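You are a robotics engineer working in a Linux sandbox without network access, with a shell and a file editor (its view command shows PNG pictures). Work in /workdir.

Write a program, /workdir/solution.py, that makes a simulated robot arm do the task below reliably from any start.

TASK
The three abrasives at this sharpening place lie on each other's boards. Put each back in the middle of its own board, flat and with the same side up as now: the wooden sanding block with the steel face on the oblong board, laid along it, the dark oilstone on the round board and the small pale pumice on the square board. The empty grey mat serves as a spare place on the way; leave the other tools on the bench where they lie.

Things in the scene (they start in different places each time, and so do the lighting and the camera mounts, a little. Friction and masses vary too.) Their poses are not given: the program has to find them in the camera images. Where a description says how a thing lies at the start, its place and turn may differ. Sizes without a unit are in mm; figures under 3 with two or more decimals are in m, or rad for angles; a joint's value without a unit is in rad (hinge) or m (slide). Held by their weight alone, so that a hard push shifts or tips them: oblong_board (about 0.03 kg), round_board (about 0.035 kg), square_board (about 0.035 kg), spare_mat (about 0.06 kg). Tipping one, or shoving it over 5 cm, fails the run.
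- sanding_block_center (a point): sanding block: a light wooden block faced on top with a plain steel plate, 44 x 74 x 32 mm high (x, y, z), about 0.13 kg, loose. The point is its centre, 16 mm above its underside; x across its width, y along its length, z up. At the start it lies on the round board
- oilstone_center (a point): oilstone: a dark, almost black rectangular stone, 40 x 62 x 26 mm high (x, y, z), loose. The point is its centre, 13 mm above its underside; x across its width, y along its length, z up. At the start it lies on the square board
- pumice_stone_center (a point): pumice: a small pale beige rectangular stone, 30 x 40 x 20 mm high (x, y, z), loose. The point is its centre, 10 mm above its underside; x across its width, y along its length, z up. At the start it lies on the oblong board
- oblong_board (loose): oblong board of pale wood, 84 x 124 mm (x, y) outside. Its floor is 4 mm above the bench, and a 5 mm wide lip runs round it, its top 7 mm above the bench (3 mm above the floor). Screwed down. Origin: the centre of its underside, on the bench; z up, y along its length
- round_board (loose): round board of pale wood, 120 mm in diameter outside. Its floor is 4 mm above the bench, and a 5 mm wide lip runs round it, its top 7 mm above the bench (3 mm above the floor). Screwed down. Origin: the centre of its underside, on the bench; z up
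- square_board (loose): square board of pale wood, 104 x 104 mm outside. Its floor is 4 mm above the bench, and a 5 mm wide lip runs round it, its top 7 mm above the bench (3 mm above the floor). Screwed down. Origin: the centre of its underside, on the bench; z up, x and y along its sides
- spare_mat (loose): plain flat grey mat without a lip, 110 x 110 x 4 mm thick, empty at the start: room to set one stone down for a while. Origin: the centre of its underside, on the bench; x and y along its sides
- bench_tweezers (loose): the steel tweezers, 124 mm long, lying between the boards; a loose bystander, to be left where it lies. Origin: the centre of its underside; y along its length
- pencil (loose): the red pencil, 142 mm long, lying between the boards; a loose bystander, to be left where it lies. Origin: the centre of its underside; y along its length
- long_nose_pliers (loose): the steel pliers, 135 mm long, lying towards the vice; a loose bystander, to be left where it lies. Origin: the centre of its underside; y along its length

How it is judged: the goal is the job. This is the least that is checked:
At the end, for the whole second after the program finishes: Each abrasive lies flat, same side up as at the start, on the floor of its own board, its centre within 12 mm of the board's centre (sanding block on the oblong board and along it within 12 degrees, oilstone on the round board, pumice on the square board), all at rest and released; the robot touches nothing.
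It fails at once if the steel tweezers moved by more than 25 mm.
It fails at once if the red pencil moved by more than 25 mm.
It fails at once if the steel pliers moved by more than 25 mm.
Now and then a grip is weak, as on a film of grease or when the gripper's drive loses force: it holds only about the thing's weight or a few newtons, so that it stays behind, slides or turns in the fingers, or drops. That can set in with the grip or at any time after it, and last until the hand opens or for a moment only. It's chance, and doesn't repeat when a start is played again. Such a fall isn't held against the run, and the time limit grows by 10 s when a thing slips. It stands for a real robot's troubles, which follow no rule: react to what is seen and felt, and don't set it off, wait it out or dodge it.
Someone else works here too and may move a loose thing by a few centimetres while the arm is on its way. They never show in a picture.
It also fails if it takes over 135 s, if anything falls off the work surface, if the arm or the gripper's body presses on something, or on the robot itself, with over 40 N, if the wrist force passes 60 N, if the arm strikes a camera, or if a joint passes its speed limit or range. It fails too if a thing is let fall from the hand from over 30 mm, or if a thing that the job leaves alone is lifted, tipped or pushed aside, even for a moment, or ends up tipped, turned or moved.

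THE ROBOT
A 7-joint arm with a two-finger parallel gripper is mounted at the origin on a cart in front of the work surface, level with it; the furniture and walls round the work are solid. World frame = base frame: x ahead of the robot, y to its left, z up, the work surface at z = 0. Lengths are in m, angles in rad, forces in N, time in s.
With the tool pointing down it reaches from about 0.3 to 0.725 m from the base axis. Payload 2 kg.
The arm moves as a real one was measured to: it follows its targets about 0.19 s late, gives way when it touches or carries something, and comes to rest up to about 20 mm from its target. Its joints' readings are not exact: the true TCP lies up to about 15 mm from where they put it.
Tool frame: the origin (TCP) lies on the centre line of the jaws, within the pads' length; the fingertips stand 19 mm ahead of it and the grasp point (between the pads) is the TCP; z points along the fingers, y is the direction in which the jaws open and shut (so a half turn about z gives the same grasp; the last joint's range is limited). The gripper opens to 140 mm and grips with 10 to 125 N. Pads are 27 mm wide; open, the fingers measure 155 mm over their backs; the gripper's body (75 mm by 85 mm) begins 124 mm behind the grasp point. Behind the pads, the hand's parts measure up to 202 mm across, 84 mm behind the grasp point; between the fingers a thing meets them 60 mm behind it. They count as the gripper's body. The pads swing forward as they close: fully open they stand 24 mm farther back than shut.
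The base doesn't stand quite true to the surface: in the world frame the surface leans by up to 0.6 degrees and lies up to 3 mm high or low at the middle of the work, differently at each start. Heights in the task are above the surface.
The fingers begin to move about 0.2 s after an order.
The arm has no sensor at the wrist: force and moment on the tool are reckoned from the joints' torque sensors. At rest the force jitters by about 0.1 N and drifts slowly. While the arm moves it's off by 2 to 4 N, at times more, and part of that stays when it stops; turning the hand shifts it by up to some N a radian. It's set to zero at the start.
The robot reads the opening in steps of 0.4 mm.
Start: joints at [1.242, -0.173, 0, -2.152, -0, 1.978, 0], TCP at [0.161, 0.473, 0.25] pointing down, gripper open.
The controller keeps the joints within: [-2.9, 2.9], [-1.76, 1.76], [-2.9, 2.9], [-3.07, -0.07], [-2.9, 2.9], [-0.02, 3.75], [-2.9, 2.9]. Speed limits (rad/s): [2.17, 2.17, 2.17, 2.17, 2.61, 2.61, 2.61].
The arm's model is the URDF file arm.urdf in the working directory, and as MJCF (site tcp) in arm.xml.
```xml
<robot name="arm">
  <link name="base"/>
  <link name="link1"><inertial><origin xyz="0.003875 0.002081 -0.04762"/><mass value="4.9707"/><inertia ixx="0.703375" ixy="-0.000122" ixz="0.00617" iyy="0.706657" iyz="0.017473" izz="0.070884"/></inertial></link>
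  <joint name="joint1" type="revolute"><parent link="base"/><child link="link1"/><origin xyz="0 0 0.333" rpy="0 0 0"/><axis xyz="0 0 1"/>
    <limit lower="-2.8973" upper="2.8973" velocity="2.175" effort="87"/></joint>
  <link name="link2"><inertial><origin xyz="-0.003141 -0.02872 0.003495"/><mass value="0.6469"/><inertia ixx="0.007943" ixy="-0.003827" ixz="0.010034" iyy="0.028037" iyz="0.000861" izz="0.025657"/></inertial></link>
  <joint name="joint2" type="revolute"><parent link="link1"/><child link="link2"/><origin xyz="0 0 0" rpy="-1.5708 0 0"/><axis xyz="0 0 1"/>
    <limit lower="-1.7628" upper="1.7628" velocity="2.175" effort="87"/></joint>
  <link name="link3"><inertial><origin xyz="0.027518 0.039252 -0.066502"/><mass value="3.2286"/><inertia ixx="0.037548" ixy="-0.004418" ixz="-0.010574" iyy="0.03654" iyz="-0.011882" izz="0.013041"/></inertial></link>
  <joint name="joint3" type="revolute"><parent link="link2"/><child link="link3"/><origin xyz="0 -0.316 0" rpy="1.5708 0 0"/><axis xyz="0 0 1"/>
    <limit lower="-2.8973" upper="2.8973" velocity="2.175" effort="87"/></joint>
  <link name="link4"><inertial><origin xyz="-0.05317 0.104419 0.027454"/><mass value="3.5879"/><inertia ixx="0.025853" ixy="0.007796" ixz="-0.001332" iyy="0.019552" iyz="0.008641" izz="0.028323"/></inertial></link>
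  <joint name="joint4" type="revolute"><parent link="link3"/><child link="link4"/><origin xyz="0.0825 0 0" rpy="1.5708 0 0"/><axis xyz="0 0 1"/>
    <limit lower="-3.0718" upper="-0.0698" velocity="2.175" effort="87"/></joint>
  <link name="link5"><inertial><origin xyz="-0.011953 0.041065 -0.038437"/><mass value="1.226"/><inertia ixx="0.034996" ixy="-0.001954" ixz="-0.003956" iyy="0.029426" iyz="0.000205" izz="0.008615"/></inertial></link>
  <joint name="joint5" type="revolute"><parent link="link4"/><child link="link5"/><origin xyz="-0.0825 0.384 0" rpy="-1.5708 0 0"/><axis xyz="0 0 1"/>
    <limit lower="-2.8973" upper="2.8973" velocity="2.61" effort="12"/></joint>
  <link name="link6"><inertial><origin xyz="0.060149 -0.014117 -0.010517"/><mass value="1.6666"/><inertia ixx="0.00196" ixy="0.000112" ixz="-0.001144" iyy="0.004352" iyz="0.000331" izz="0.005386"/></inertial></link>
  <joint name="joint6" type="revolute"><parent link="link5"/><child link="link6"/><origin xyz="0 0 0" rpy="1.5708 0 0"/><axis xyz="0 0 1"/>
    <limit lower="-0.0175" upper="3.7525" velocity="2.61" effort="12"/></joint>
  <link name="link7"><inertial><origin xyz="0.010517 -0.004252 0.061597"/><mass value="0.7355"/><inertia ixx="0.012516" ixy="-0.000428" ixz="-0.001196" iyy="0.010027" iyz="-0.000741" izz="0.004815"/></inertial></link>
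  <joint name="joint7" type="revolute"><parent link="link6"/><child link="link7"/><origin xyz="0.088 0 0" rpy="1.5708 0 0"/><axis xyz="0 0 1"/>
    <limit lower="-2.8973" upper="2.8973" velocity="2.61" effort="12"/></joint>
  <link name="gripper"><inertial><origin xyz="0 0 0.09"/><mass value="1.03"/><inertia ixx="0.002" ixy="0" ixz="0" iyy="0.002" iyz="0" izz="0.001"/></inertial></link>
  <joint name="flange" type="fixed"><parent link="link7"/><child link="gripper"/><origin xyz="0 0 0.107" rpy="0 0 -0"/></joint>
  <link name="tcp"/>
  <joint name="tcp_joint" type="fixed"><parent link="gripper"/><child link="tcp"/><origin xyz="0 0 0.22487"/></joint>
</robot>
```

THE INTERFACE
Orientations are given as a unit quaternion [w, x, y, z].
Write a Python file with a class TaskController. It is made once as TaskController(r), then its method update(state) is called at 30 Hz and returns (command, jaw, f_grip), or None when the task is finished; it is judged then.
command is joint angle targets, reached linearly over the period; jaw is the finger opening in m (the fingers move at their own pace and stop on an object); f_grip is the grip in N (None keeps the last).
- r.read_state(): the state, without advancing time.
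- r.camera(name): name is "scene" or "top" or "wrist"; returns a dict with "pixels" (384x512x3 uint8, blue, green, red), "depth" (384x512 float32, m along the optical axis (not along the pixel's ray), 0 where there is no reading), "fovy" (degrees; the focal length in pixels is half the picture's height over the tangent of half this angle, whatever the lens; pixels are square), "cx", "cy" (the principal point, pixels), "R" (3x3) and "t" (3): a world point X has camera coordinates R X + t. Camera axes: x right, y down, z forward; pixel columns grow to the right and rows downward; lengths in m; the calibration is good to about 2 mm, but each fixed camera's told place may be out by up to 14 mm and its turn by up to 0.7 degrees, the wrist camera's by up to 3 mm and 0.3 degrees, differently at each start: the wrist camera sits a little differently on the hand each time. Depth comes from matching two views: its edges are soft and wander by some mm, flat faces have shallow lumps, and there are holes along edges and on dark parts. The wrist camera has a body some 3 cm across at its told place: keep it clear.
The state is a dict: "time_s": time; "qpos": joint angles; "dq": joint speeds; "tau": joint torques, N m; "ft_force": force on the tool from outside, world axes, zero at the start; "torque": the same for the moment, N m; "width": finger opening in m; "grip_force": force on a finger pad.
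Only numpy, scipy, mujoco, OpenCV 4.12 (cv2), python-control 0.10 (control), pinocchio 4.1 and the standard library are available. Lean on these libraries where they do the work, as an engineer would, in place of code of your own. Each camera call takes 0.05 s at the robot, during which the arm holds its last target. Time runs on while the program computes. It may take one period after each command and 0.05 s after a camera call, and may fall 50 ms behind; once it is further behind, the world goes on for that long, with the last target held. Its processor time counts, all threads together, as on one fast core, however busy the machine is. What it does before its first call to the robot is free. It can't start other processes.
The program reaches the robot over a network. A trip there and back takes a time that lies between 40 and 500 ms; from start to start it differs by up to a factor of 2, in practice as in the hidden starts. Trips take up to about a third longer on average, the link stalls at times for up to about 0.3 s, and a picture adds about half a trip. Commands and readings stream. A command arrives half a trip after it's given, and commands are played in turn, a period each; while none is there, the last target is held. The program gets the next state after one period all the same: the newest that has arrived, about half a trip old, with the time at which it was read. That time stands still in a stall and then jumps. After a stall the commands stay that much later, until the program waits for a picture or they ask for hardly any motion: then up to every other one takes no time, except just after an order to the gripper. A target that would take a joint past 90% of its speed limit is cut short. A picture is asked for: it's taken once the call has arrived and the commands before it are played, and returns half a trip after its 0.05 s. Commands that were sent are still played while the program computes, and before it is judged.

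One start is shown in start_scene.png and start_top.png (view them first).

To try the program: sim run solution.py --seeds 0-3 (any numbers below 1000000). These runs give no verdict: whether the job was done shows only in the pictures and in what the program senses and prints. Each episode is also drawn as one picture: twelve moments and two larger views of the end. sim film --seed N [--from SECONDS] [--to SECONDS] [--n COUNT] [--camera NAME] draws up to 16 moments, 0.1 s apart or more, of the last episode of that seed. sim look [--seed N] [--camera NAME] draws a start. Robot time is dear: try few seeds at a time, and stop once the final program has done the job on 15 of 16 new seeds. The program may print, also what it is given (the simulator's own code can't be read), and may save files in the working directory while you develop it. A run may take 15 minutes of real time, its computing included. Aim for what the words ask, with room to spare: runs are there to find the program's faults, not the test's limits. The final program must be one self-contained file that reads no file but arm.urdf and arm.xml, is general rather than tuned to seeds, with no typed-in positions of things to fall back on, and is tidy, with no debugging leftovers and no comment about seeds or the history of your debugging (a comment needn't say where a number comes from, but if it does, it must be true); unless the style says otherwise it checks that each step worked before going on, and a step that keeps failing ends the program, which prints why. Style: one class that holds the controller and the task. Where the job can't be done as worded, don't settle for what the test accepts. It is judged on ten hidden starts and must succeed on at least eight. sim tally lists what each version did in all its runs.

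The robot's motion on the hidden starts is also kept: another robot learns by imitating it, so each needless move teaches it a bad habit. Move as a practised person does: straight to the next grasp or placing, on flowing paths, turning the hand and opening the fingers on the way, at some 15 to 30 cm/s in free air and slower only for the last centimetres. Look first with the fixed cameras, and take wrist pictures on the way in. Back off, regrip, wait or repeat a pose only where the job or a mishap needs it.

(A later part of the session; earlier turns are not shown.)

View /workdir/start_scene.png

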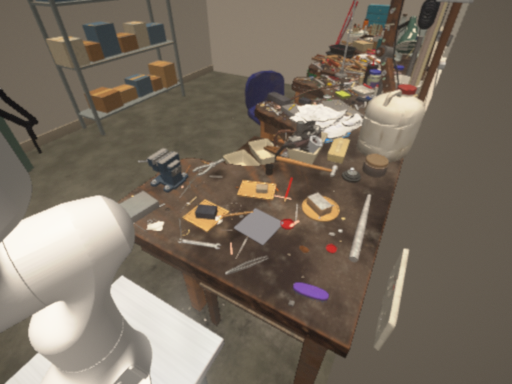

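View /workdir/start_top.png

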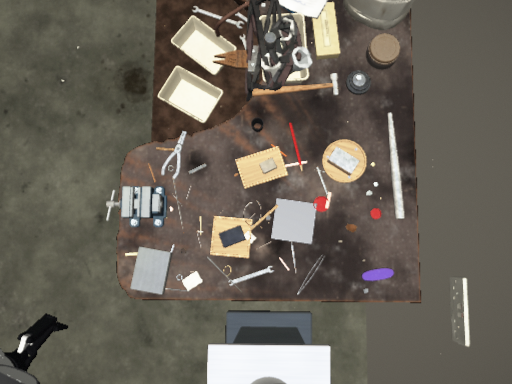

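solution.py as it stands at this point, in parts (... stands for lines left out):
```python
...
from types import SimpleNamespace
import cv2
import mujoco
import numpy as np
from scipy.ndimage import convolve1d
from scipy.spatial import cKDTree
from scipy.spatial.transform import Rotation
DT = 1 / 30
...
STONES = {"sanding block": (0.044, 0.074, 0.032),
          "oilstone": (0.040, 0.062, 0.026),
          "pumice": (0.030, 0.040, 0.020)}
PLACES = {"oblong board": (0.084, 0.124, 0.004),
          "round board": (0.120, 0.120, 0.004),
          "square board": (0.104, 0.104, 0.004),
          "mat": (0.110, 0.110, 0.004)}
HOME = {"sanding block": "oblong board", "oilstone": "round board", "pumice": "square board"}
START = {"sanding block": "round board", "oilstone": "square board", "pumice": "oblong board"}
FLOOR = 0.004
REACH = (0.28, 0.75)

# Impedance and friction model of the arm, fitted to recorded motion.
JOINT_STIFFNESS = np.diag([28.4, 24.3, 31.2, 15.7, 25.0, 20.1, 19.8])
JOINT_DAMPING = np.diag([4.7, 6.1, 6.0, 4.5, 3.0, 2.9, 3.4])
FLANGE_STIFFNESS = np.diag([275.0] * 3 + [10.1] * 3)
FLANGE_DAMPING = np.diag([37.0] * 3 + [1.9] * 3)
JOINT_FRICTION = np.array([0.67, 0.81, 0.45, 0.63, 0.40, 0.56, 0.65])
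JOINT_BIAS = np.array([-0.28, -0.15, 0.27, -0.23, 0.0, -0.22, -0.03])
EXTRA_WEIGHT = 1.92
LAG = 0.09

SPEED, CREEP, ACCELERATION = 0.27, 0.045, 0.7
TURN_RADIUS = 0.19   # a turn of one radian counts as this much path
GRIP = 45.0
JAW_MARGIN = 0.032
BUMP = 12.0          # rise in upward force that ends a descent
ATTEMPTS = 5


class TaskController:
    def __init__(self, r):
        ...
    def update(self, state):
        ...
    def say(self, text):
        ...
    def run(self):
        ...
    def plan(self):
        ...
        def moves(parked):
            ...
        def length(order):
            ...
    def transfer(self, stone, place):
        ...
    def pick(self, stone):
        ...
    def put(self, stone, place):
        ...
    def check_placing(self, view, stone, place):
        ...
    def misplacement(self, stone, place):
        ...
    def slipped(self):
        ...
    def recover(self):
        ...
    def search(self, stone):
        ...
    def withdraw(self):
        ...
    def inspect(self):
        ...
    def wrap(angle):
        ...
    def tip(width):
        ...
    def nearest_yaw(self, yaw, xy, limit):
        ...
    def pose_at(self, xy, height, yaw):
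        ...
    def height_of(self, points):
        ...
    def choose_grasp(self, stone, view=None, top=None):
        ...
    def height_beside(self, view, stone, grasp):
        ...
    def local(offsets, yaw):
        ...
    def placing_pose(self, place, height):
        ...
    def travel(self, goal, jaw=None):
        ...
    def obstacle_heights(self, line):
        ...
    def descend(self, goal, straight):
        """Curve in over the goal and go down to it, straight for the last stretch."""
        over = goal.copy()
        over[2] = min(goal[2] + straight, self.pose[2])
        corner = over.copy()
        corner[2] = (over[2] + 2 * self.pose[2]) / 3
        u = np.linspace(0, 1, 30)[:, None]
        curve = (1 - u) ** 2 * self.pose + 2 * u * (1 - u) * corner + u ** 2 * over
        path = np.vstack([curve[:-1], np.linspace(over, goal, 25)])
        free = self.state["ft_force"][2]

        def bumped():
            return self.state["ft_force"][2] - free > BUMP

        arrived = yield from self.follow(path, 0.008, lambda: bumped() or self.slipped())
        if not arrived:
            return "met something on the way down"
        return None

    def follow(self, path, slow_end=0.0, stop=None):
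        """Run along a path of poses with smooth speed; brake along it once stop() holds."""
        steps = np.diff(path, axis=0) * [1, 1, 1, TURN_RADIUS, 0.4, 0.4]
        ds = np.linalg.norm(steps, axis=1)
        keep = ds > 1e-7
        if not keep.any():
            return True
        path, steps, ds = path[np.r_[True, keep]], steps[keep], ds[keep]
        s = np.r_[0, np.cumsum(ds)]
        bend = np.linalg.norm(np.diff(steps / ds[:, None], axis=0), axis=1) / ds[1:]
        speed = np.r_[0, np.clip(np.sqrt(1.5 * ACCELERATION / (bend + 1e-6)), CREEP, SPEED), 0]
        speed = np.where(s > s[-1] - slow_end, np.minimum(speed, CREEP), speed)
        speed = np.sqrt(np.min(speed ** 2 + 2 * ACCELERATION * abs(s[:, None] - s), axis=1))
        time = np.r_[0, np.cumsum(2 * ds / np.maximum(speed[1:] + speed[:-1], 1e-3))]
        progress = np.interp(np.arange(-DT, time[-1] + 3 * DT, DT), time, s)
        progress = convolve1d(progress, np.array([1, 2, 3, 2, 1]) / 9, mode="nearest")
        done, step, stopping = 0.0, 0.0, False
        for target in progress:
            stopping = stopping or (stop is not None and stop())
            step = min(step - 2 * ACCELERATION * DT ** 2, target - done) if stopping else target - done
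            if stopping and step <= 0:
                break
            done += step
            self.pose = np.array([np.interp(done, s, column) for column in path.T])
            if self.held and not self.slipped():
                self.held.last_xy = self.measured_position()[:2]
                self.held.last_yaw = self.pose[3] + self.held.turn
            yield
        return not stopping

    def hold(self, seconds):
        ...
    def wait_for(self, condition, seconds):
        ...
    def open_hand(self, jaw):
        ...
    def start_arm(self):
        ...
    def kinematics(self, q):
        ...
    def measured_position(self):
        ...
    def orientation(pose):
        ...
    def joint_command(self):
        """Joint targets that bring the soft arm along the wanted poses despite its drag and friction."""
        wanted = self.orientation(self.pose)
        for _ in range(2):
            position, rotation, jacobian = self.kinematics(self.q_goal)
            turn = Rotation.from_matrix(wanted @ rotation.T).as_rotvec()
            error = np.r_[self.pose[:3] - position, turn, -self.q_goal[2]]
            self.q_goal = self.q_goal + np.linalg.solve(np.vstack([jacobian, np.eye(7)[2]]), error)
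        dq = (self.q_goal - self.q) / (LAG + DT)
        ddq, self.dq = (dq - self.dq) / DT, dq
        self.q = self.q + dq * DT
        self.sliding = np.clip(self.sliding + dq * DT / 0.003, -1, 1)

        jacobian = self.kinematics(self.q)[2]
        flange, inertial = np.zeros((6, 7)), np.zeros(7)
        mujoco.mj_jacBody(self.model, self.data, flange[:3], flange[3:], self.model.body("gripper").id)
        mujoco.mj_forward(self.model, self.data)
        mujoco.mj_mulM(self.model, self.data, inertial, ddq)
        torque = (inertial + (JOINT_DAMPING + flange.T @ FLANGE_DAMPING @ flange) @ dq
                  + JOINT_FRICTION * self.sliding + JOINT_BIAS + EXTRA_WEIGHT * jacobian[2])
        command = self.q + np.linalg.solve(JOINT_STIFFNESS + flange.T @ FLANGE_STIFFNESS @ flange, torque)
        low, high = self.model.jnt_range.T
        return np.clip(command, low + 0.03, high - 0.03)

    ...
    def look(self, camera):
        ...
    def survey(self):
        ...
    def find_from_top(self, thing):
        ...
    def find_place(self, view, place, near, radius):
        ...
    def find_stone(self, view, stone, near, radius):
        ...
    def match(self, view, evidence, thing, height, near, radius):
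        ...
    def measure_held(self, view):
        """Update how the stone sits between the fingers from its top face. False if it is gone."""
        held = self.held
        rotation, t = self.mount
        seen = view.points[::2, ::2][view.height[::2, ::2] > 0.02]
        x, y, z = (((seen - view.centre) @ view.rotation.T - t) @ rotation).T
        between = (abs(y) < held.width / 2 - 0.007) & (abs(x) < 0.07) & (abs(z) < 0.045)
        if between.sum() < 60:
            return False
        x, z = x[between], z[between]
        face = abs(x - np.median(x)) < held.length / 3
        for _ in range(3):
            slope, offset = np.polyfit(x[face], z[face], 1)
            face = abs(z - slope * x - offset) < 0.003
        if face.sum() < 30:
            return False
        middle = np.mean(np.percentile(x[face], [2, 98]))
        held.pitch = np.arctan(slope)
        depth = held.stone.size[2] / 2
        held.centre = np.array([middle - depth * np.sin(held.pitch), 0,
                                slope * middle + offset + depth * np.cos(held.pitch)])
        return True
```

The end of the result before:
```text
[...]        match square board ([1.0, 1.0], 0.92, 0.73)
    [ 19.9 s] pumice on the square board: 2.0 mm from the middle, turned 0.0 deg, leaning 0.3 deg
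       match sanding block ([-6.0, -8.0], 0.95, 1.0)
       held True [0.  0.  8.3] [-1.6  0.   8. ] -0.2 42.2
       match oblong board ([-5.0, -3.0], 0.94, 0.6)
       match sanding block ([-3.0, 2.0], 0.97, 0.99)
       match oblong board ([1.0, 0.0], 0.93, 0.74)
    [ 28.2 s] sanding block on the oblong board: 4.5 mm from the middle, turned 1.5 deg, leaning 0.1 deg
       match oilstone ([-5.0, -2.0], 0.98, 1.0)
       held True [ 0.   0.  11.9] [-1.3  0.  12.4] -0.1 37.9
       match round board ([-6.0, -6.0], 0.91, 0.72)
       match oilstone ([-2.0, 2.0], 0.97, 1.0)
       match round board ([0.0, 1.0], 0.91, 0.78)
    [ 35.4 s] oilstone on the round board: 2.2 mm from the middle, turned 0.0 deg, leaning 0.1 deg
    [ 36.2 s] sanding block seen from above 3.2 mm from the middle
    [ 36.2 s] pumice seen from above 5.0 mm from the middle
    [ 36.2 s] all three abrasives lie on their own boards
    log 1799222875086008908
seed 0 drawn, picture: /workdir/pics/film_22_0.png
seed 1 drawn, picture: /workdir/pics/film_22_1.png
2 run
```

```bash
cd /workdir; cat > pl.py <<'E'
import pickle,sys,numpy as np,cv2,matplotlib.pyplot as plt
from solution import *
c=TaskController(None)
log,pics=pickle.load(open('data/r_%s.pkl'%sys.argv[1],'rb'))
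ts=np.array([l[0]['time_s'] for l in log]); x=np.array([c.kinematics(l[0]['qpos'])[0] for l in log]); ref=np.array([l[3] for l in log]); k=np.arange(len(log))
fig,a=plt.subplots(6,1,figsize=(20,16))
a[0].plot(x[:,2]);a[0].plot(ref[:,2]);a[0].set_ylim(0,.15)
a[1].plot(x-ref[:,:3]);a[1].set_ylim(-.01,.01)
a[2].plot([l[0]['ft_force'] for l in log])
a[3].plot([l[0]['width']*1000 for l in log]);a[3].plot([l[2]*1000 for l in log]);a[3].plot([l[0]['grip_force'] for l in log])
v=[np.linalg.norm(c.kinematics(l[0]['qpos'])[2][:3]@l[0]['dq']) for l in log]; a[4].plot(ts,v)
a[5].plot([l[1]-l[4] for l in log])
for b in a: b.grid()
for p in pics:
    for b in a[:4]: b.axvline(p[0],c='k',lw=.5)
plt.tight_layout();plt.savefig('v.png',dpi=90)
ims=[p[2]['pixels'] for p in pics[2:]][:20]
while len(ims)%4: ims.append(ims[0]*0)
cv2.imwrite('v2.png',np.vstack([np.hstack(ims[i:i+4]) for i in range(0,len(ims),4)]))
E
python3 pl.py 1799222875086008908
```

View /workdir/v.png

View /workdir/v2.png

View /workdir/pics/film_22_1.png

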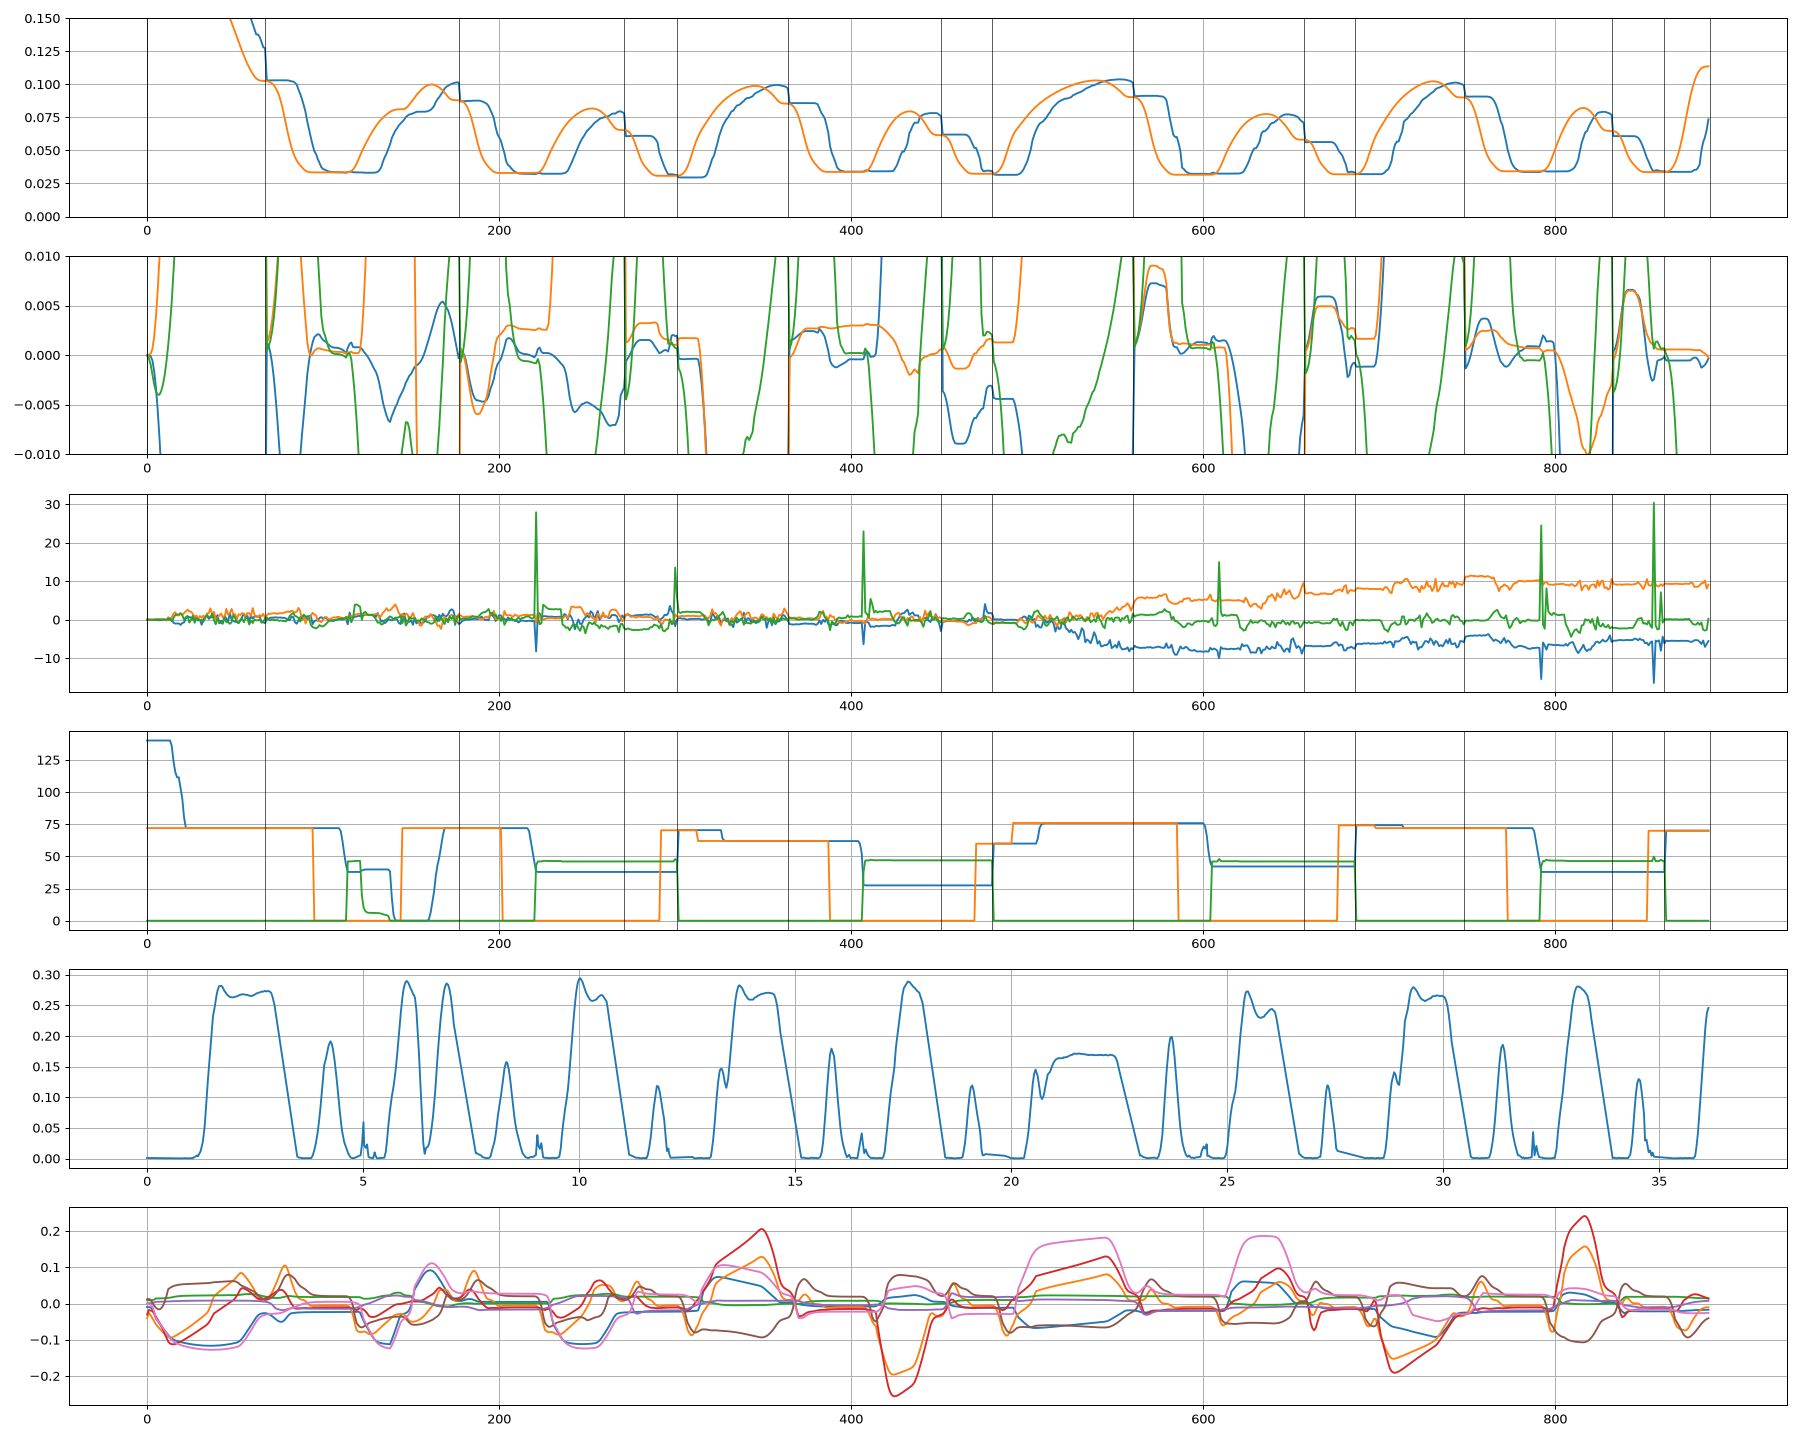

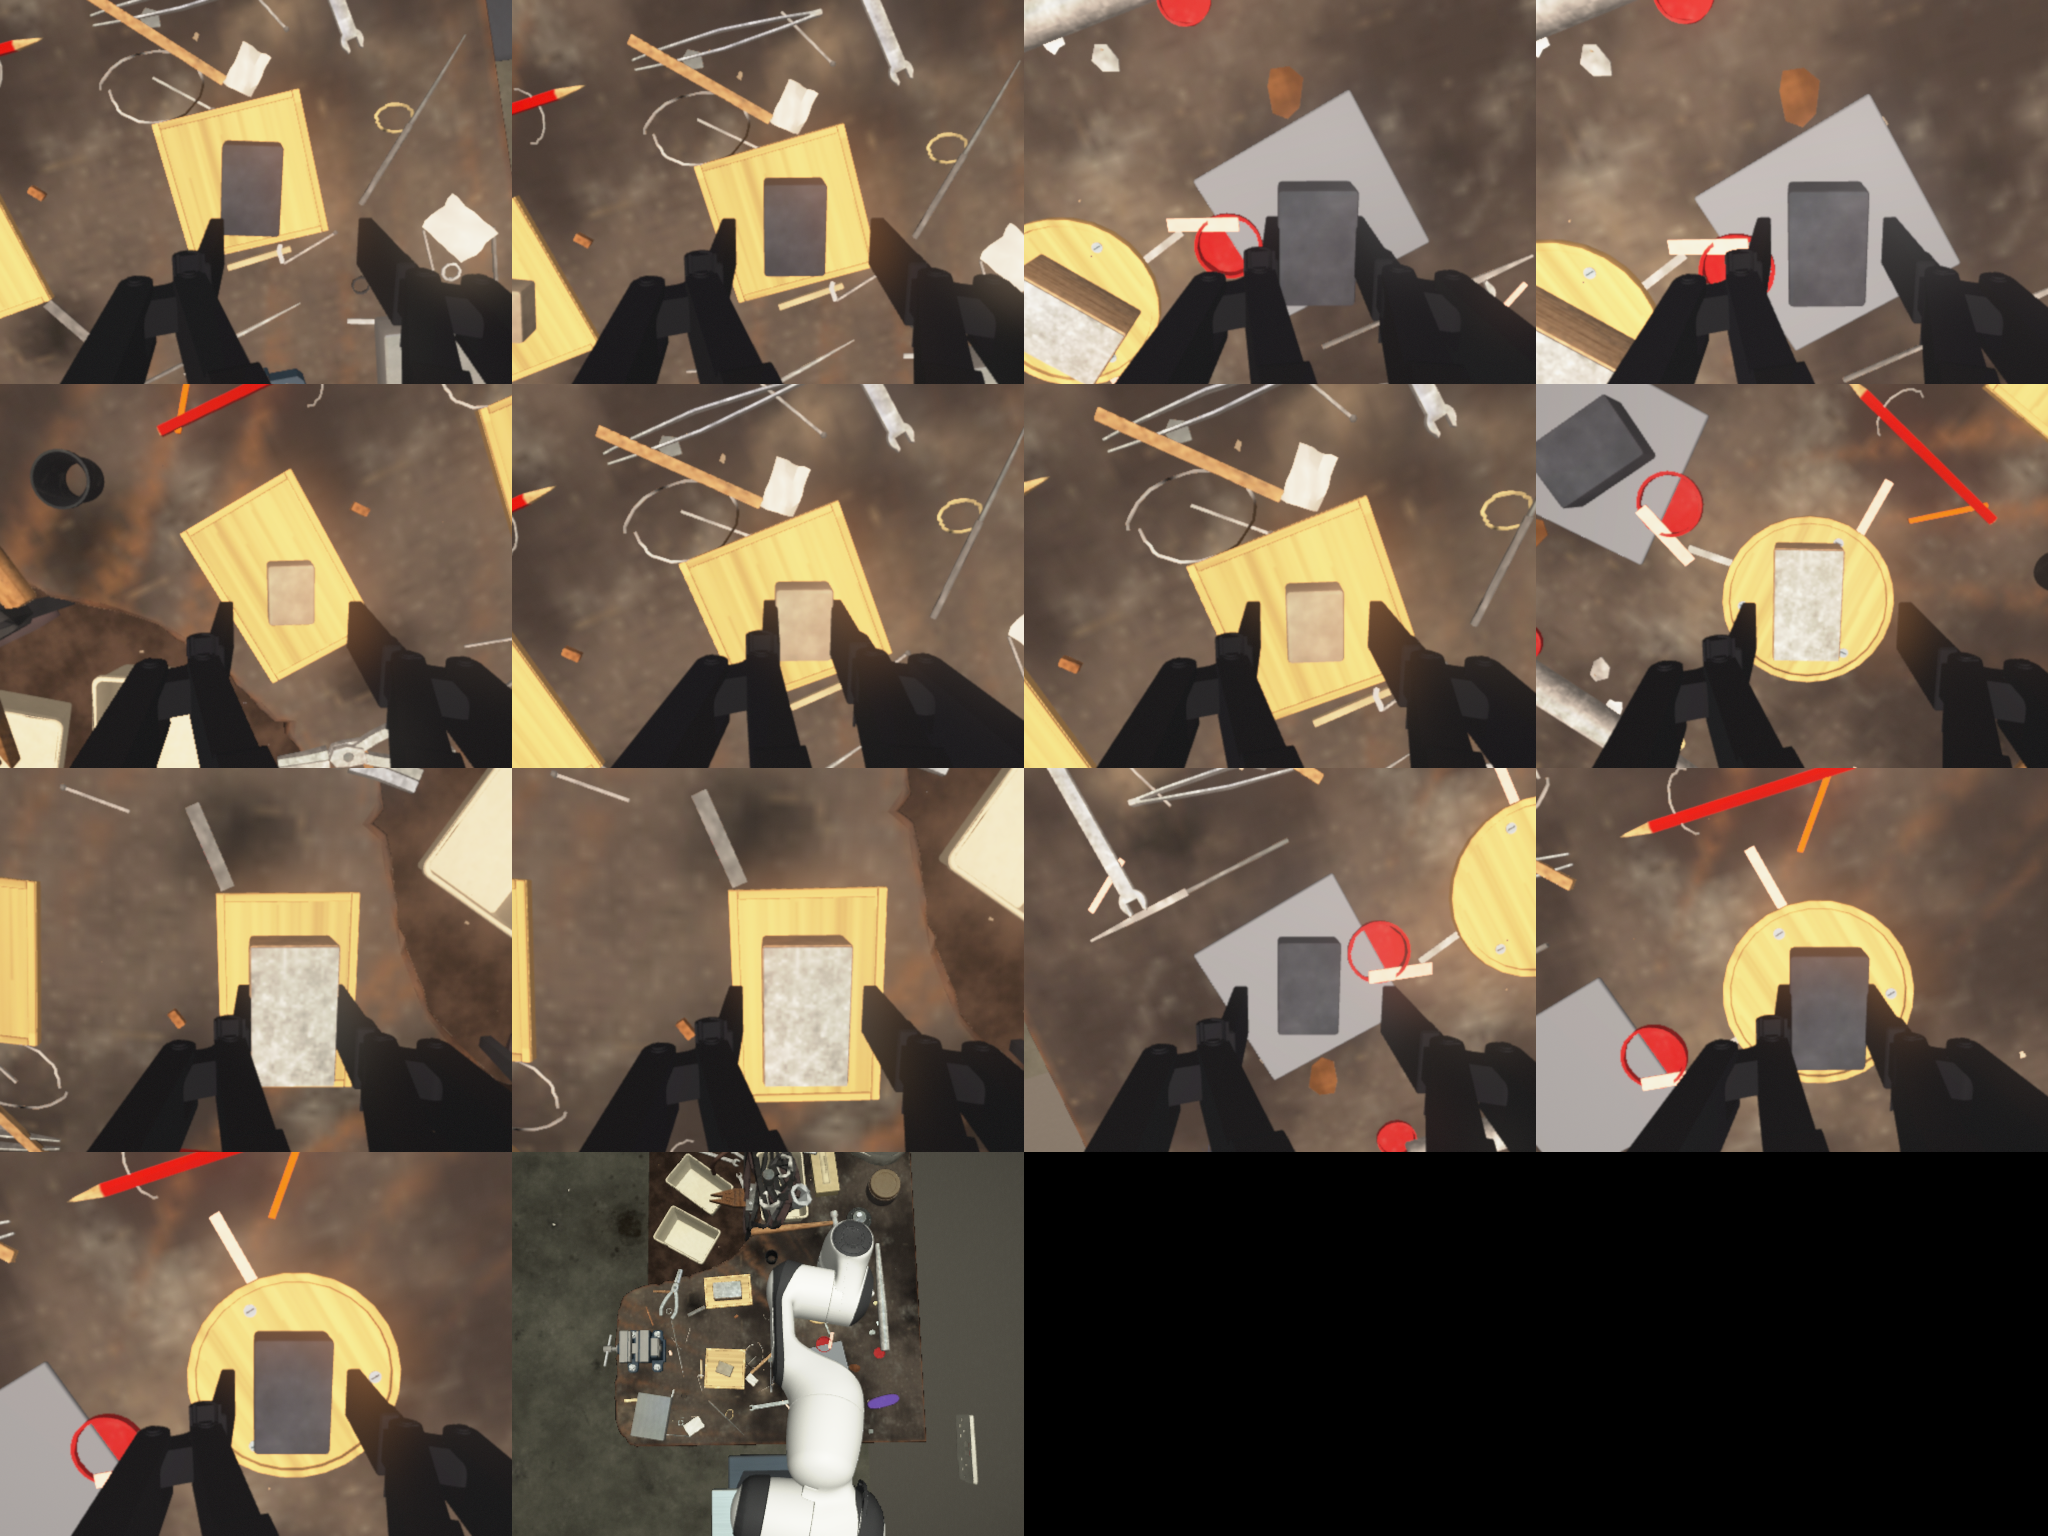

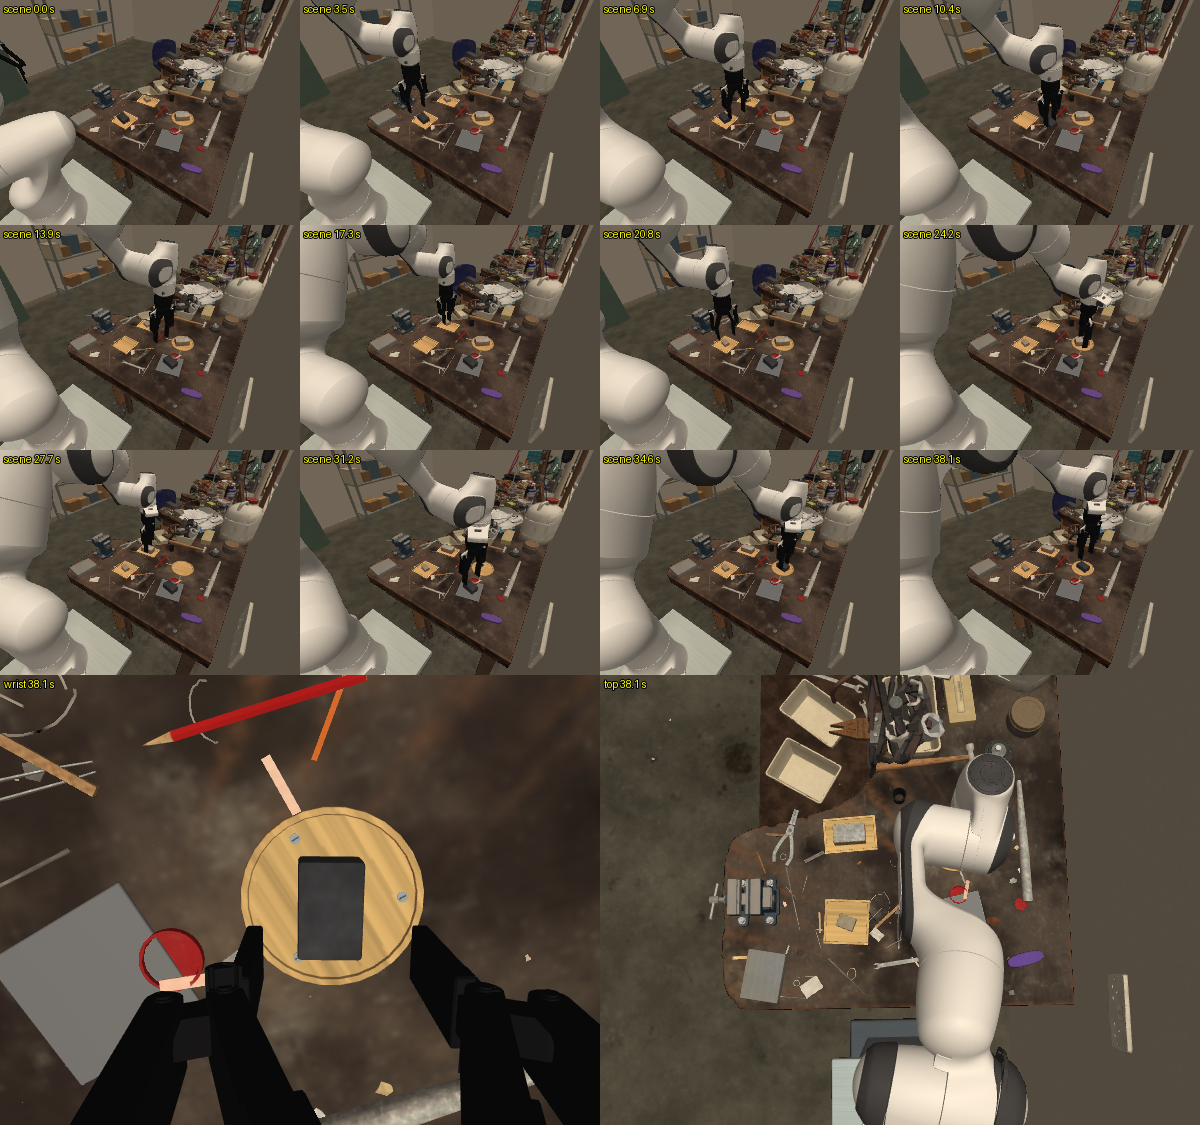

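```bash
cd /workdir; cat > t2.py <<'E'
import pickle,glob,numpy as np,cv2,time
from solution import *
class R:
    def camera(s,n): return s.d[n]
r=R()
for fn in sorted(glob.glob('data/g_*')):
    r.d=pickle.load(open(fn,'rb')); c=TaskController(r); c.state=r.d['st']; c.start_arm(); c.survey(); v=c.look('scene'); o=[]
    for n,b in START.items():
        s,p=c.things[n],c.things[b]; fs=c.find_stone(v,s,s.xy,.06); fp=c.find_place(v,p,p.xy,.06)
        o.append((np.round(1000*((fs.xy-fp.xy)-(s.xy-p.xy))).tolist(),round(float(fs.fit),2),round(float(fp.fit),2),round(float(min(fs.seen,fp.seen)),2)) if fs and fp else (bool(fs),bool(fp)))
    print(o)
E
python3 t2.py
cat > a4.py <<'E'
import pickle,glob,numpy as np
from solution import *
np.set_printoptions(precision=1,suppress=True,linewidth=170)
c=TaskController(None)
for fn in sorted(glob.glob('data/r_*')):
    log,pics=pickle.load(open(fn,'rb'))
    for k,n,x,b in pics[2:]:
        th,held,pose=pickle.loads(b)
        if k+3<len(log):
            p,R,J=c.kinematics(log[k+3][0]['qpos']); print(held and held.stone.name,round(log[k+3][0]['width']*1000),pose[:3]*1000,(p-pose[:3])*1000,np.degrees(Rotation.from_matrix(R@c.orientation(pose).T).as_rotvec()))
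E
python3 a4.py
```

```text
[([-6.0, -2.0], 0.78, 0.69, 0.84), ([-5.0, -5.0], 0.82, 0.7, 0.88), ([-7.0, -1.0], 0.9, 0.8, 0.95)]
[([-7.0, -3.0], 0.84, 0.64, 0.85), ([-9.0, -4.0], 0.86, 0.64, 0.91), (True, False)]
[([-9.0, -3.0], 0.82, 0.73, 0.9), ([-8.0, -2.0], 0.88, 0.74, 0.88), ([-2.0, -3.0], 0.91, 0.87, 1.0)]
[([-3.0, -3.0], 0.76, 0.74, 0.76), ([-10.0, -2.0], 0.78, 0.68, 0.94), ([-5.0, -3.0], 0.86, 0.66, 1.0)]
[([-6.0, 0.0], 0.77, 0.73, 0.81), ([-8.0, -2.0], 0.83, 0.71, 0.94), ([-6.0, -4.0], 0.8, 0.73, 1.0)]
[([-7.0, 0.0], 0.84, 0.78, 0.88), ([-6.0, -4.0], 0.84, 0.64, 0.94), ([-6.0, -2.0], 0.86, 0.69, 1.0)]
[([-7.0, -5.0], 0.83, 0.84, 0.9), ([-7.0, -3.0], 0.83, 0.73, 0.86), ([-10.0, -3.0], 0.82, 0.66, 0.98)]
[([-4.0, -1.0], 0.89, 0.82, 0.91), ([-6.0, -4.0], 0.82, 0.69, 0.88), ([-4.0, -6.0], 0.87, 0.69, 0.98)]
[([-6.0, -4.0], 0.8, 0.67, 0.82), ([-6.0, -5.0], 0.82, 0.64, 0.96), ([-4.0, -6.0], 0.82, 0.82, 0.94)]
[([-6.0, -3.0], 0.88, 0.72, 0.86), ([-6.0, -5.0], 0.81, 0.71, 0.89), ([-5.0, -4.0], 0.8, 0.56, 0.99)]
[([-8.0, -1.0], 0.73, 0.72, 0.86), ([-7.0, -1.0], 0.87, 0.71, 0.96), ([-7.0, -2.0], 0.8, 0.65, 0.99)]
[([-6.0, -3.0], 0.82, 0.78, 0.95), ([-3.0, -4.0], 0.82, 0.61, 0.92), ([-8.0, -3.0], 0.79, 0.7, 0.95)]
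[([-4.0, -3.0], 0.82, 0.74, 0.91), ([-7.0, -4.0], 0.86, 0.79, 0.95), ([-5.0, 1.0], 0.84, 0.77, 0.99)]
[([-6.0, -3.0], 0.84, 0.71, 0.83), ([-6.0, -2.0], 0.79, 0.59, 0.85), ([-9.0, -5.0], 0.84, 0.6, 1.0)]
[([-7.0, -4.0], 0.85, 0.78, 0.81), ([-7.0, -2.0], 0.68, 0.7, 0.81), ([-6.0, -4.0], 0.84, 0.67, 0.99)]
[([-7.0, -4.0], 0.72, 0.82, 0.76), ([-5.0, -2.0], 0.84, 0.73, 0.92), ([-5.0, -1.0], 0.84, 0.82, 0.98)]
[([-7.0, -5.0], 0.8, 0.8, 0.86), ([-5.0, -4.0], 0.84, 0.73, 0.92), ([-8.0, -4.0], 0.76, 0.65, 0.99)]
[([-6.0, -6.0], 0.72, 0.72, 0.76), ([-5.0, -2.0], 0.8, 0.64, 0.9), ([-5.0, -3.0], 0.85, 0.76, 0.97)]
None 76 [479.   39.  101.9] [1.8 0.7 0.1] [ 0.  -0.   0.4]
sanding block 42 [670.8  98.1  70.6] [ 1.   0.9 -2.1] [ 0.1  0.5 -0.1]
None 74 [671.7  98.9  37.4] [-0.1  1.2 -1. ] [ 0.2  0.1 -0.1]
None 72 [ 558.  -165.    92.1] [-1.7  1.9  0.8] [0.1 0.  0.6]
oilstone 38 [480.8  38.2  64. ] [-3.4  0.9 -1.5] [ 0.3  0.1 -0.6]
None 70 [482.   40.7  36.1] [-0.9  1.  -0.1] [ 0.2  0.1 -0.3]
None 72 [ 388.  -174.    89.4] [-1.2  0.8 -1.1] [0.1 0.1 0.4]
pumice 38 [ 547.9 -170.8   65. ] [ 2.8  0.2 -0.7] [ 0.4  0.2 -0.2]
None 70 [ 549.6 -172.2   32.9] [-0.6  0.5 -0.5] [ 0.1  0.1 -0.2]
None 76 [673.  101.   86.2] [ 1.4 -1.4  1.2] [ 0.4  0.4 -0.3]
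sanding block 42 [ 394.8 -170.9   65. ] [-3.2  1.1 -0.5] [0.  0.1 0.4]
None 74 [ 396.4 -171.5   32. ] [-3.3  0.5 -0.7] [ 0.3  0.  -0.1]
None 72 [440.  146.  102.7] [1.7 1.  0.4] [ 0.  -0.1  0.5]
None 72 [459.  115.6  88. ] [ 1.   0.9 -0.7] [ 0.3  0.1 -0.7]
oilstone 38 [ 472.9 -144.9   65.4] [-0.4  1.1 -4.5] [0.2 0.4 0.4]
None 70 [ 471.2 -147.1   30.8] [-0.4  1.7 -1.3] [ 0.4  0.1 -0. ]
None 62 [676.  118.   85.4] [ 1.4 -0.3  0.4] [-0.   0.2 -0.5]
pumice 27 [463.9 120.2  61.5] [-3.4  0.9  0.4] [ 0.4 -0.1 -0.1]
None 60 [469.5 122.5  32.3] [-4.4  1.3 -0.8] [ 0.  0. -0.]
None 76 [ 640.  -131.    90.3] [1.1 1.1 0.8] [ 0.1  0.1 -0.8]
sanding block 42 [677.  109.2  58.2] [ 0.6  0.3 -1.9] [ 0.3  0.2 -1. ]
None 74 [672.  104.6  31.9] [-1.2  1.6  0.1] [ 0.2  0.1 -0.2]
None 72 [ 475.  -147.    90.1] [-1.4  0.5  0.7] [-0.2 -0.1  0.2]
oilstone 38 [ 644.  -134.7   64.8] [ 0.2 -0.6 -3.9] [ 0.   0.6 -0.1]
None 70 [ 637.6 -141.9   33.6] [-0.5  0.6  0.2] [ 0.2  0.  -0.3]
```

```bash
cd /workdir; python3 - <<'E'
s=open('solution.py').read()
def rep(a,b):
    global s
    assert s.count(a)==1,a
    s=s.replace(a,b)
rep('FLOOR = 0.004\n','FLOOR = 0.004\nWEIGHT = {"sanding block": 1.0, "oilstone": 1.2, "pumice": 0.2}   # rough, N\n')
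rep('GRIP = 45.0','GRIP = 35.0')
rep('0.27, 0.045, 0.7','0.27, 0.04, 0.7')
rep('''        torque = (inertial''','''        weight = EXTRA_WEIGHT + (WEIGHT[self.held.stone.name] if self.held else 0.0)
        torque = (inertial''')
rep('EXTRA_WEIGHT * jacobian[2]','weight * jacobian[2]')
rep('''        between = (abs(y) < held.width / 2 - 0.007) & (abs(x) < 0.07) & (abs(z) < 0.045)
        if between.sum() < 60:
            return False
        x, z = x[between], z[between]
        face = abs(x - np.median(x)) < held.length / 3
        for _ in range(3):
            slope, offset = np.polyfit(x[face], z[face], 1)
            face = abs(z - slope * x - offset) < 0.003
        if face.sum() < 30:
            return False
        middle = np.mean(np.percentile(x[face], [2, 98]))
''','''        near = (abs(y) < held.width / 2 + 0.006) & (abs(x) < 0.07) & (abs(z) < 0.045)
        between = near & (abs(y) < held.width / 2 - 0.007)
        if between.sum() < 60:
            return False
        face = between & (abs(x - np.median(x[between])) < held.length / 3)
        for _ in range(3):
            slope, offset = np.polyfit(x[face], z[face], 1)
            level = abs(z - slope * x - offset) < 0.003
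            face = between & level
            if face.sum() < 30:
                return False
        middle = np.mean(np.percentile(x[face], [2, 98]))
        side = np.mean(np.percentile(y[near & level & (x < middle)], [5, 95]))
''')
rep("np.sin(held.pitch), 0,\n","np.sin(held.pitch), side,\n")
rep("path, 0.008, lambda","path, 0.010, lambda")
rep("np.arange(-DT, time[-1] + 3 * DT, DT)","np.arange(0, time[-1] + 2 * DT, DT)")
open('solution.py','w').write(s)
E
cat solution.py wrap.py > dev.py; sim run dev.py --seeds 2-9 > o.txt; grep -v "match\|drawn" o.txt; grep match o.txt | awk '{print}' | grep -E "None|\[-?[1-9][0-9]\.|, -?[1-9][0-9]\.0\]"
```

```text
seed 2: ran (32.75 s, 0.23 s of it while the program computed)
  peaks (forces smoothed over 0.04 s; joint_speed as a share of its limit): {'wrist_N': 7.2, 'joint_speed': 0.56}
  printed:
       held True [ 0.  0. 14.] [ 0.3 -0.7 14.9] 0.1 28.3
    [  9.1 s] pumice on the mat: 2.2 mm from the middle, turned 0.0 deg, leaning 0.1 deg
       held True [0. 0. 7.] [ 1.4 -0.5  6.9] 0.1 42.6
    [ 15.8 s] sanding block on the oblong board: 1.0 mm from the middle, turned 1.5 deg, leaning 0.1 deg
       held True [ 0.   0.  10.7] [-0.  -0.6 11.1] -0.3 38.3
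    [ 23.3 s] oilstone on the round board: 0.0 mm from the middle, turned 0.0 deg, leaning 0.1 deg
       held True [ 0.   0.  15.7] [-0.8 -0.6 16.6] -0.8 28.3
    [ 30.0 s] pumice on the square board: 3.6 mm from the middle, turned 0.0 deg, leaning 0.3 deg
    [ 30.6 s] oilstone seen from above 2.2 mm from the middle
    [ 30.6 s] all three abrasives lie on their own boards
    log 1799223046395536997
seed 3: ran (33.08 s, 0.21 s of it while the program computed)
  peaks (forces smoothed over 0.04 s; joint_speed as a share of its limit): {'wrist_N': 7.22, 'joint_speed': 0.47}
  printed:
       held True [ 0.   0.  15.4] [-0.1 -0.1 15.2] -0.3 28.3
    [  8.9 s] pumice on the mat: 1.4 mm from the middle, turned 0.0 deg, leaning 0.2 deg
       held True [0.  0.  8.4] [-1.3  0.2  8.2] -0.3 42.6
    [ 16.4 s] sanding block on the oblong board: 2.2 mm from the middle, turned 1.5 deg, leaning 0.1 deg
       held True [ 0.   0.  12.4] [-3. -0. 12.] -0.2 38.3
    [ 23.3 s] oilstone on the round board: 0.0 mm from the middle, turned 0.0 deg, leaning 0.1 deg
       held True [ 0.   0.  13.9] [-1.4 -0.1 14.3] -0.5 37.9
    [ 30.4 s] pumice on the square board: 2.0 mm from the middle, turned 0.0 deg, leaning 0.2 deg
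    [ 31.2 s] oilstone seen from above 2.2 mm from the middle
    [ 31.2 s] all three abrasives lie on their own boards
    log 1799223046295030103
seed 4: ran (34.23 s, 0.25 s of it while the program computed)
  peaks (forces smoothed over 0.04 s; joint_speed as a share of its limit): {'wrist_N': 9.22, 'joint_speed': 0.48}
  printed:
       held True [0.  0.  7.6] [-0.2  0.2  7.7] 0.4 42.6
    [  9.0 s] sanding block on the mat: 1.4 mm from the middle, turned 0.0 deg, leaning 0.0 deg
       held True [ 0.   0.  11.7] [-1.5 -0.2 11.6] 0.2 38.3
    [ 15.2 s] oilstone on the round board: 1.0 mm from the middle, turned 0.0 deg, leaning 0.2 deg
    [ 19.3 s] pumice: slipped from the hand
       held True [ 0.  0. 15.] [-1.3 -0.2 14.9] -0.0 28.3
    [ 25.2 s] pumice on the square board: 4.5 mm from the middle, turned 0.0 deg, leaning 0.4 deg
       held True [0.  0.  8.1] [0.2 0.1 8.3] 0.2 42.6
    [ 31.7 s] sanding block on the oblong board: 1.0 mm from the middle, turned 1.5 deg, leaning 0.1 deg
    [ 32.5 s] oilstone seen from above 3.2 mm from the middle
    [ 32.5 s] pumice seen from above 7.3 mm from the middle
    [ 32.5 s] all three abrasives lie on their own boards
    log 1799223046390701497
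seed 5: ran (35.17 s, 0.23 s of it while the program computed)
  peaks (forces smoothed over 0.04 s; joint_speed as a share of its limit): {'wrist_N': 11.06, 'joint_speed': 0.44}
  printed:
       held True [ 0.   0.  10.8] [ 2.3 -1.1 10.9] -0.3 38.3
    [  7.9 s] oilstone on the mat: 4.0 mm from the middle, turned 0.0 deg, leaning 0.1 deg
       held True [ 0.   0.  14.5] [ 0.9 -1.1 13.9] -0.7 38.3
    [ 14.4 s] pumice on the square board: 1.4 mm from the middle, turned 0.0 deg, leaning 0.4 deg
       held True [0. 0. 8.] [ 1.4 -0.9  7.9] -0.0 42.6
    [ 21.7 s] sanding block on the oblong board: 1.4 mm from the middle, turned 0.0 deg, leaning 0.1 deg
    [ 26.0 s] oilstone: slipped from the hand
       held True [ 0.   0.  11.1] [ 0.3 -1.1 11.2] 0.1 38.3
    [ 32.6 s] oilstone on the round board: 2.2 mm from the middle, turned 0.0 deg, leaning 0.2 deg
    [ 33.3 s] sanding block seen from above 2.8 mm from the middle
    [ 33.3 s] pumice seen from above 1.0 mm from the middle
    [ 33.3 s] all three abrasives lie on their own boards
    log 1799223046313558912
seed 6: ran (33.7 s, 0.19 s of it while the program computed)
  peaks (forces smoothed over 0.04 s; joint_speed as a share of its limit): {'wrist_N': 8.37, 'joint_speed': 0.55}
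  printed:
       held True [ 0.  0. 15.] [-0.4 -0.7 15.3] -0.0 27.9
    [  8.1 s] pumice on the mat: 0.0 mm from the middle, turned 0.0 deg, leaning 0.1 deg
       held True [0.  0.  8.2] [ 0.9 -0.6  8.1] -0.0 42.6
    [ 14.6 s] sanding block on the oblong board: 1.0 mm from the middle, turned 1.5 deg, leaning 0.1 deg
       held True [ 0.   0.  11.3] [-0.8 -0.8 11.4] -0.1 38.3
    [ 21.4 s] oilstone on the round board: 1.4 mm from the middle, turned 0.0 deg, leaning 0.0 deg
    [ 25.4 s] pumice: slipped from the hand
       held True [ 0.   0.  13.8] [-1.2 -1.2 14.4] -0.8 38.3
    [ 31.2 s] pumice on the square board: 3.2 mm from the middle, turned 0.0 deg, leaning 0.2 deg
    [ 31.9 s] all three abrasives lie on their own boards
    log 1799223090462823200
seed 7: ran (31.36 s, 0.2 s of it while the program computed)
  peaks (forces smoothed over 0.04 s; joint_speed as a share of its limit): {'wrist_N': 7.86, 'joint_speed': 0.6}
  printed:
       held True [ 0.   0.  11.7] [-2.5  1.  12. ] 0.0 38.3
    [  8.0 s] oilstone on the mat: 3.2 mm from the middle, turned 0.0 deg, leaning 0.1 deg
       held True [ 0.  0. 14.] [-0.1  0.4 14.4] -1.0 37.9
    [ 14.5 s] pumice on the square board: 2.2 mm from the middle, turned 0.0 deg, leaning 0.1 deg
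       held True [0.  0.  7.9] [-0.2  1.1  8.1] 0.2 42.6
    [ 21.7 s] sanding block on the oblong board: 0.0 mm from the middle, turned 1.5 deg, leaning 0.0 deg
       held True [ 0.   0.  12.4] [-1.3  1.  12.2] 0.0 38.3
    [ 28.9 s] oilstone on the round board: 1.0 mm from the middle, turned 0.0 deg, leaning 0.0 deg
    [ 29.6 s] sanding block seen from above 2.0 mm from the middle
    [ 29.6 s] pumice seen from above 3.2 mm from the middle
    [ 29.6 s] all three abrasives lie on their own boards
    log 1799223092420111184
seed 8: ran (33.67 s, 0.15 s of it while the program computed)
  peaks (forces smoothed over 0.04 s; joint_speed as a share of its limit): {'wrist_N': 6.17, 'joint_speed': 0.6}
  printed:
       held True [ 0.   0.  11.9] [-0.7  1.  12.2] -0.0 38.3
    [  9.8 s] oilstone on the mat: 3.2 mm from the middle, turned 0.0 deg, leaning 0.2 deg
       held True [ 0.  0. 14.] [-1.9  0.9 14.8] -0.1 38.3
    [ 16.1 s] pumice on the square board: 5.0 mm from the middle, turned 0.0 deg, leaning 0.1 deg
       held True [0.  0.  7.8] [1.1 1.3 8.2] -0.0 42.6
    [ 23.2 s] sanding block on the oblong board: 1.4 mm from the middle, turned 1.5 deg, leaning 0.1 deg
       held True [ 0.   0.  11.7] [-0.   1.1 11.7] 0.2 38.3
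    [ 31.1 s] oilstone on the round board: 1.0 mm from the middle, turned 0.0 deg, leaning 0.1 deg
    [ 31.9 s] sanding block seen from above 5.0 mm from the middle
    [ 31.9 s] pumice seen from above 7.3 mm from the middle
    [ 31.9 s] all three abrasives lie on their own boards
    log 1799223100458614415
seed 9: ran (40.41 s, 0.2 s of it while the program computed)
  peaks (forces smoothed over 0.04 s; joint_speed as a share of its limit): {'wrist_N': 5.92, 'joint_speed': 0.41}
  printed:
    [  6.0 s] pumice: slipped from the hand
    [  9.4 s] pumice: slipped from the hand
       held True [ 0.   0.  14.1] [-0.4 -1.6 14.8] -0.7 38.3
    [ 15.1 s] pumice on the mat: 4.1 mm from the middle, turned 0.0 deg, leaning 0.1 deg
       held True [0.  0.  7.5] [-0.7 -1.3  8. ] 0.1 42.6
    [ 22.8 s] sanding block on the oblong board: 4.5 mm from the middle, turned 0.0 deg, leaning 0.1 deg
       held True [ 0.   0.  11.6] [-0.8 -1.4 11.9] -0.3 38.3
    [ 30.8 s] oilstone on the round board: 3.2 mm from the middle, turned 0.0 deg, leaning 0.0 deg
       held True [ 0.   0.  16.1] [-1.9 -1.1 15.8] -0.3 27.9
    [ 37.8 s] pumice on the square board: 1.4 mm from the middle, turned 0.0 deg, leaning 0.1 deg
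    [ 38.6 s] sanding block seen from above 5.7 mm from the middle
    [ 38.6 s] all three abrasives lie on their own boards
    log 1799223103614677927
8 run
       match pumice ([-9.0, -10.0], 0.97, 1.0)
       match sanding block ([19.0, -10.0], 0.94, 0.99)
       match pumice ([11.0, -3.0], 0.95, 1.0)
       match pumice ([-9.0, -10.0], 0.97, 1.0)
```

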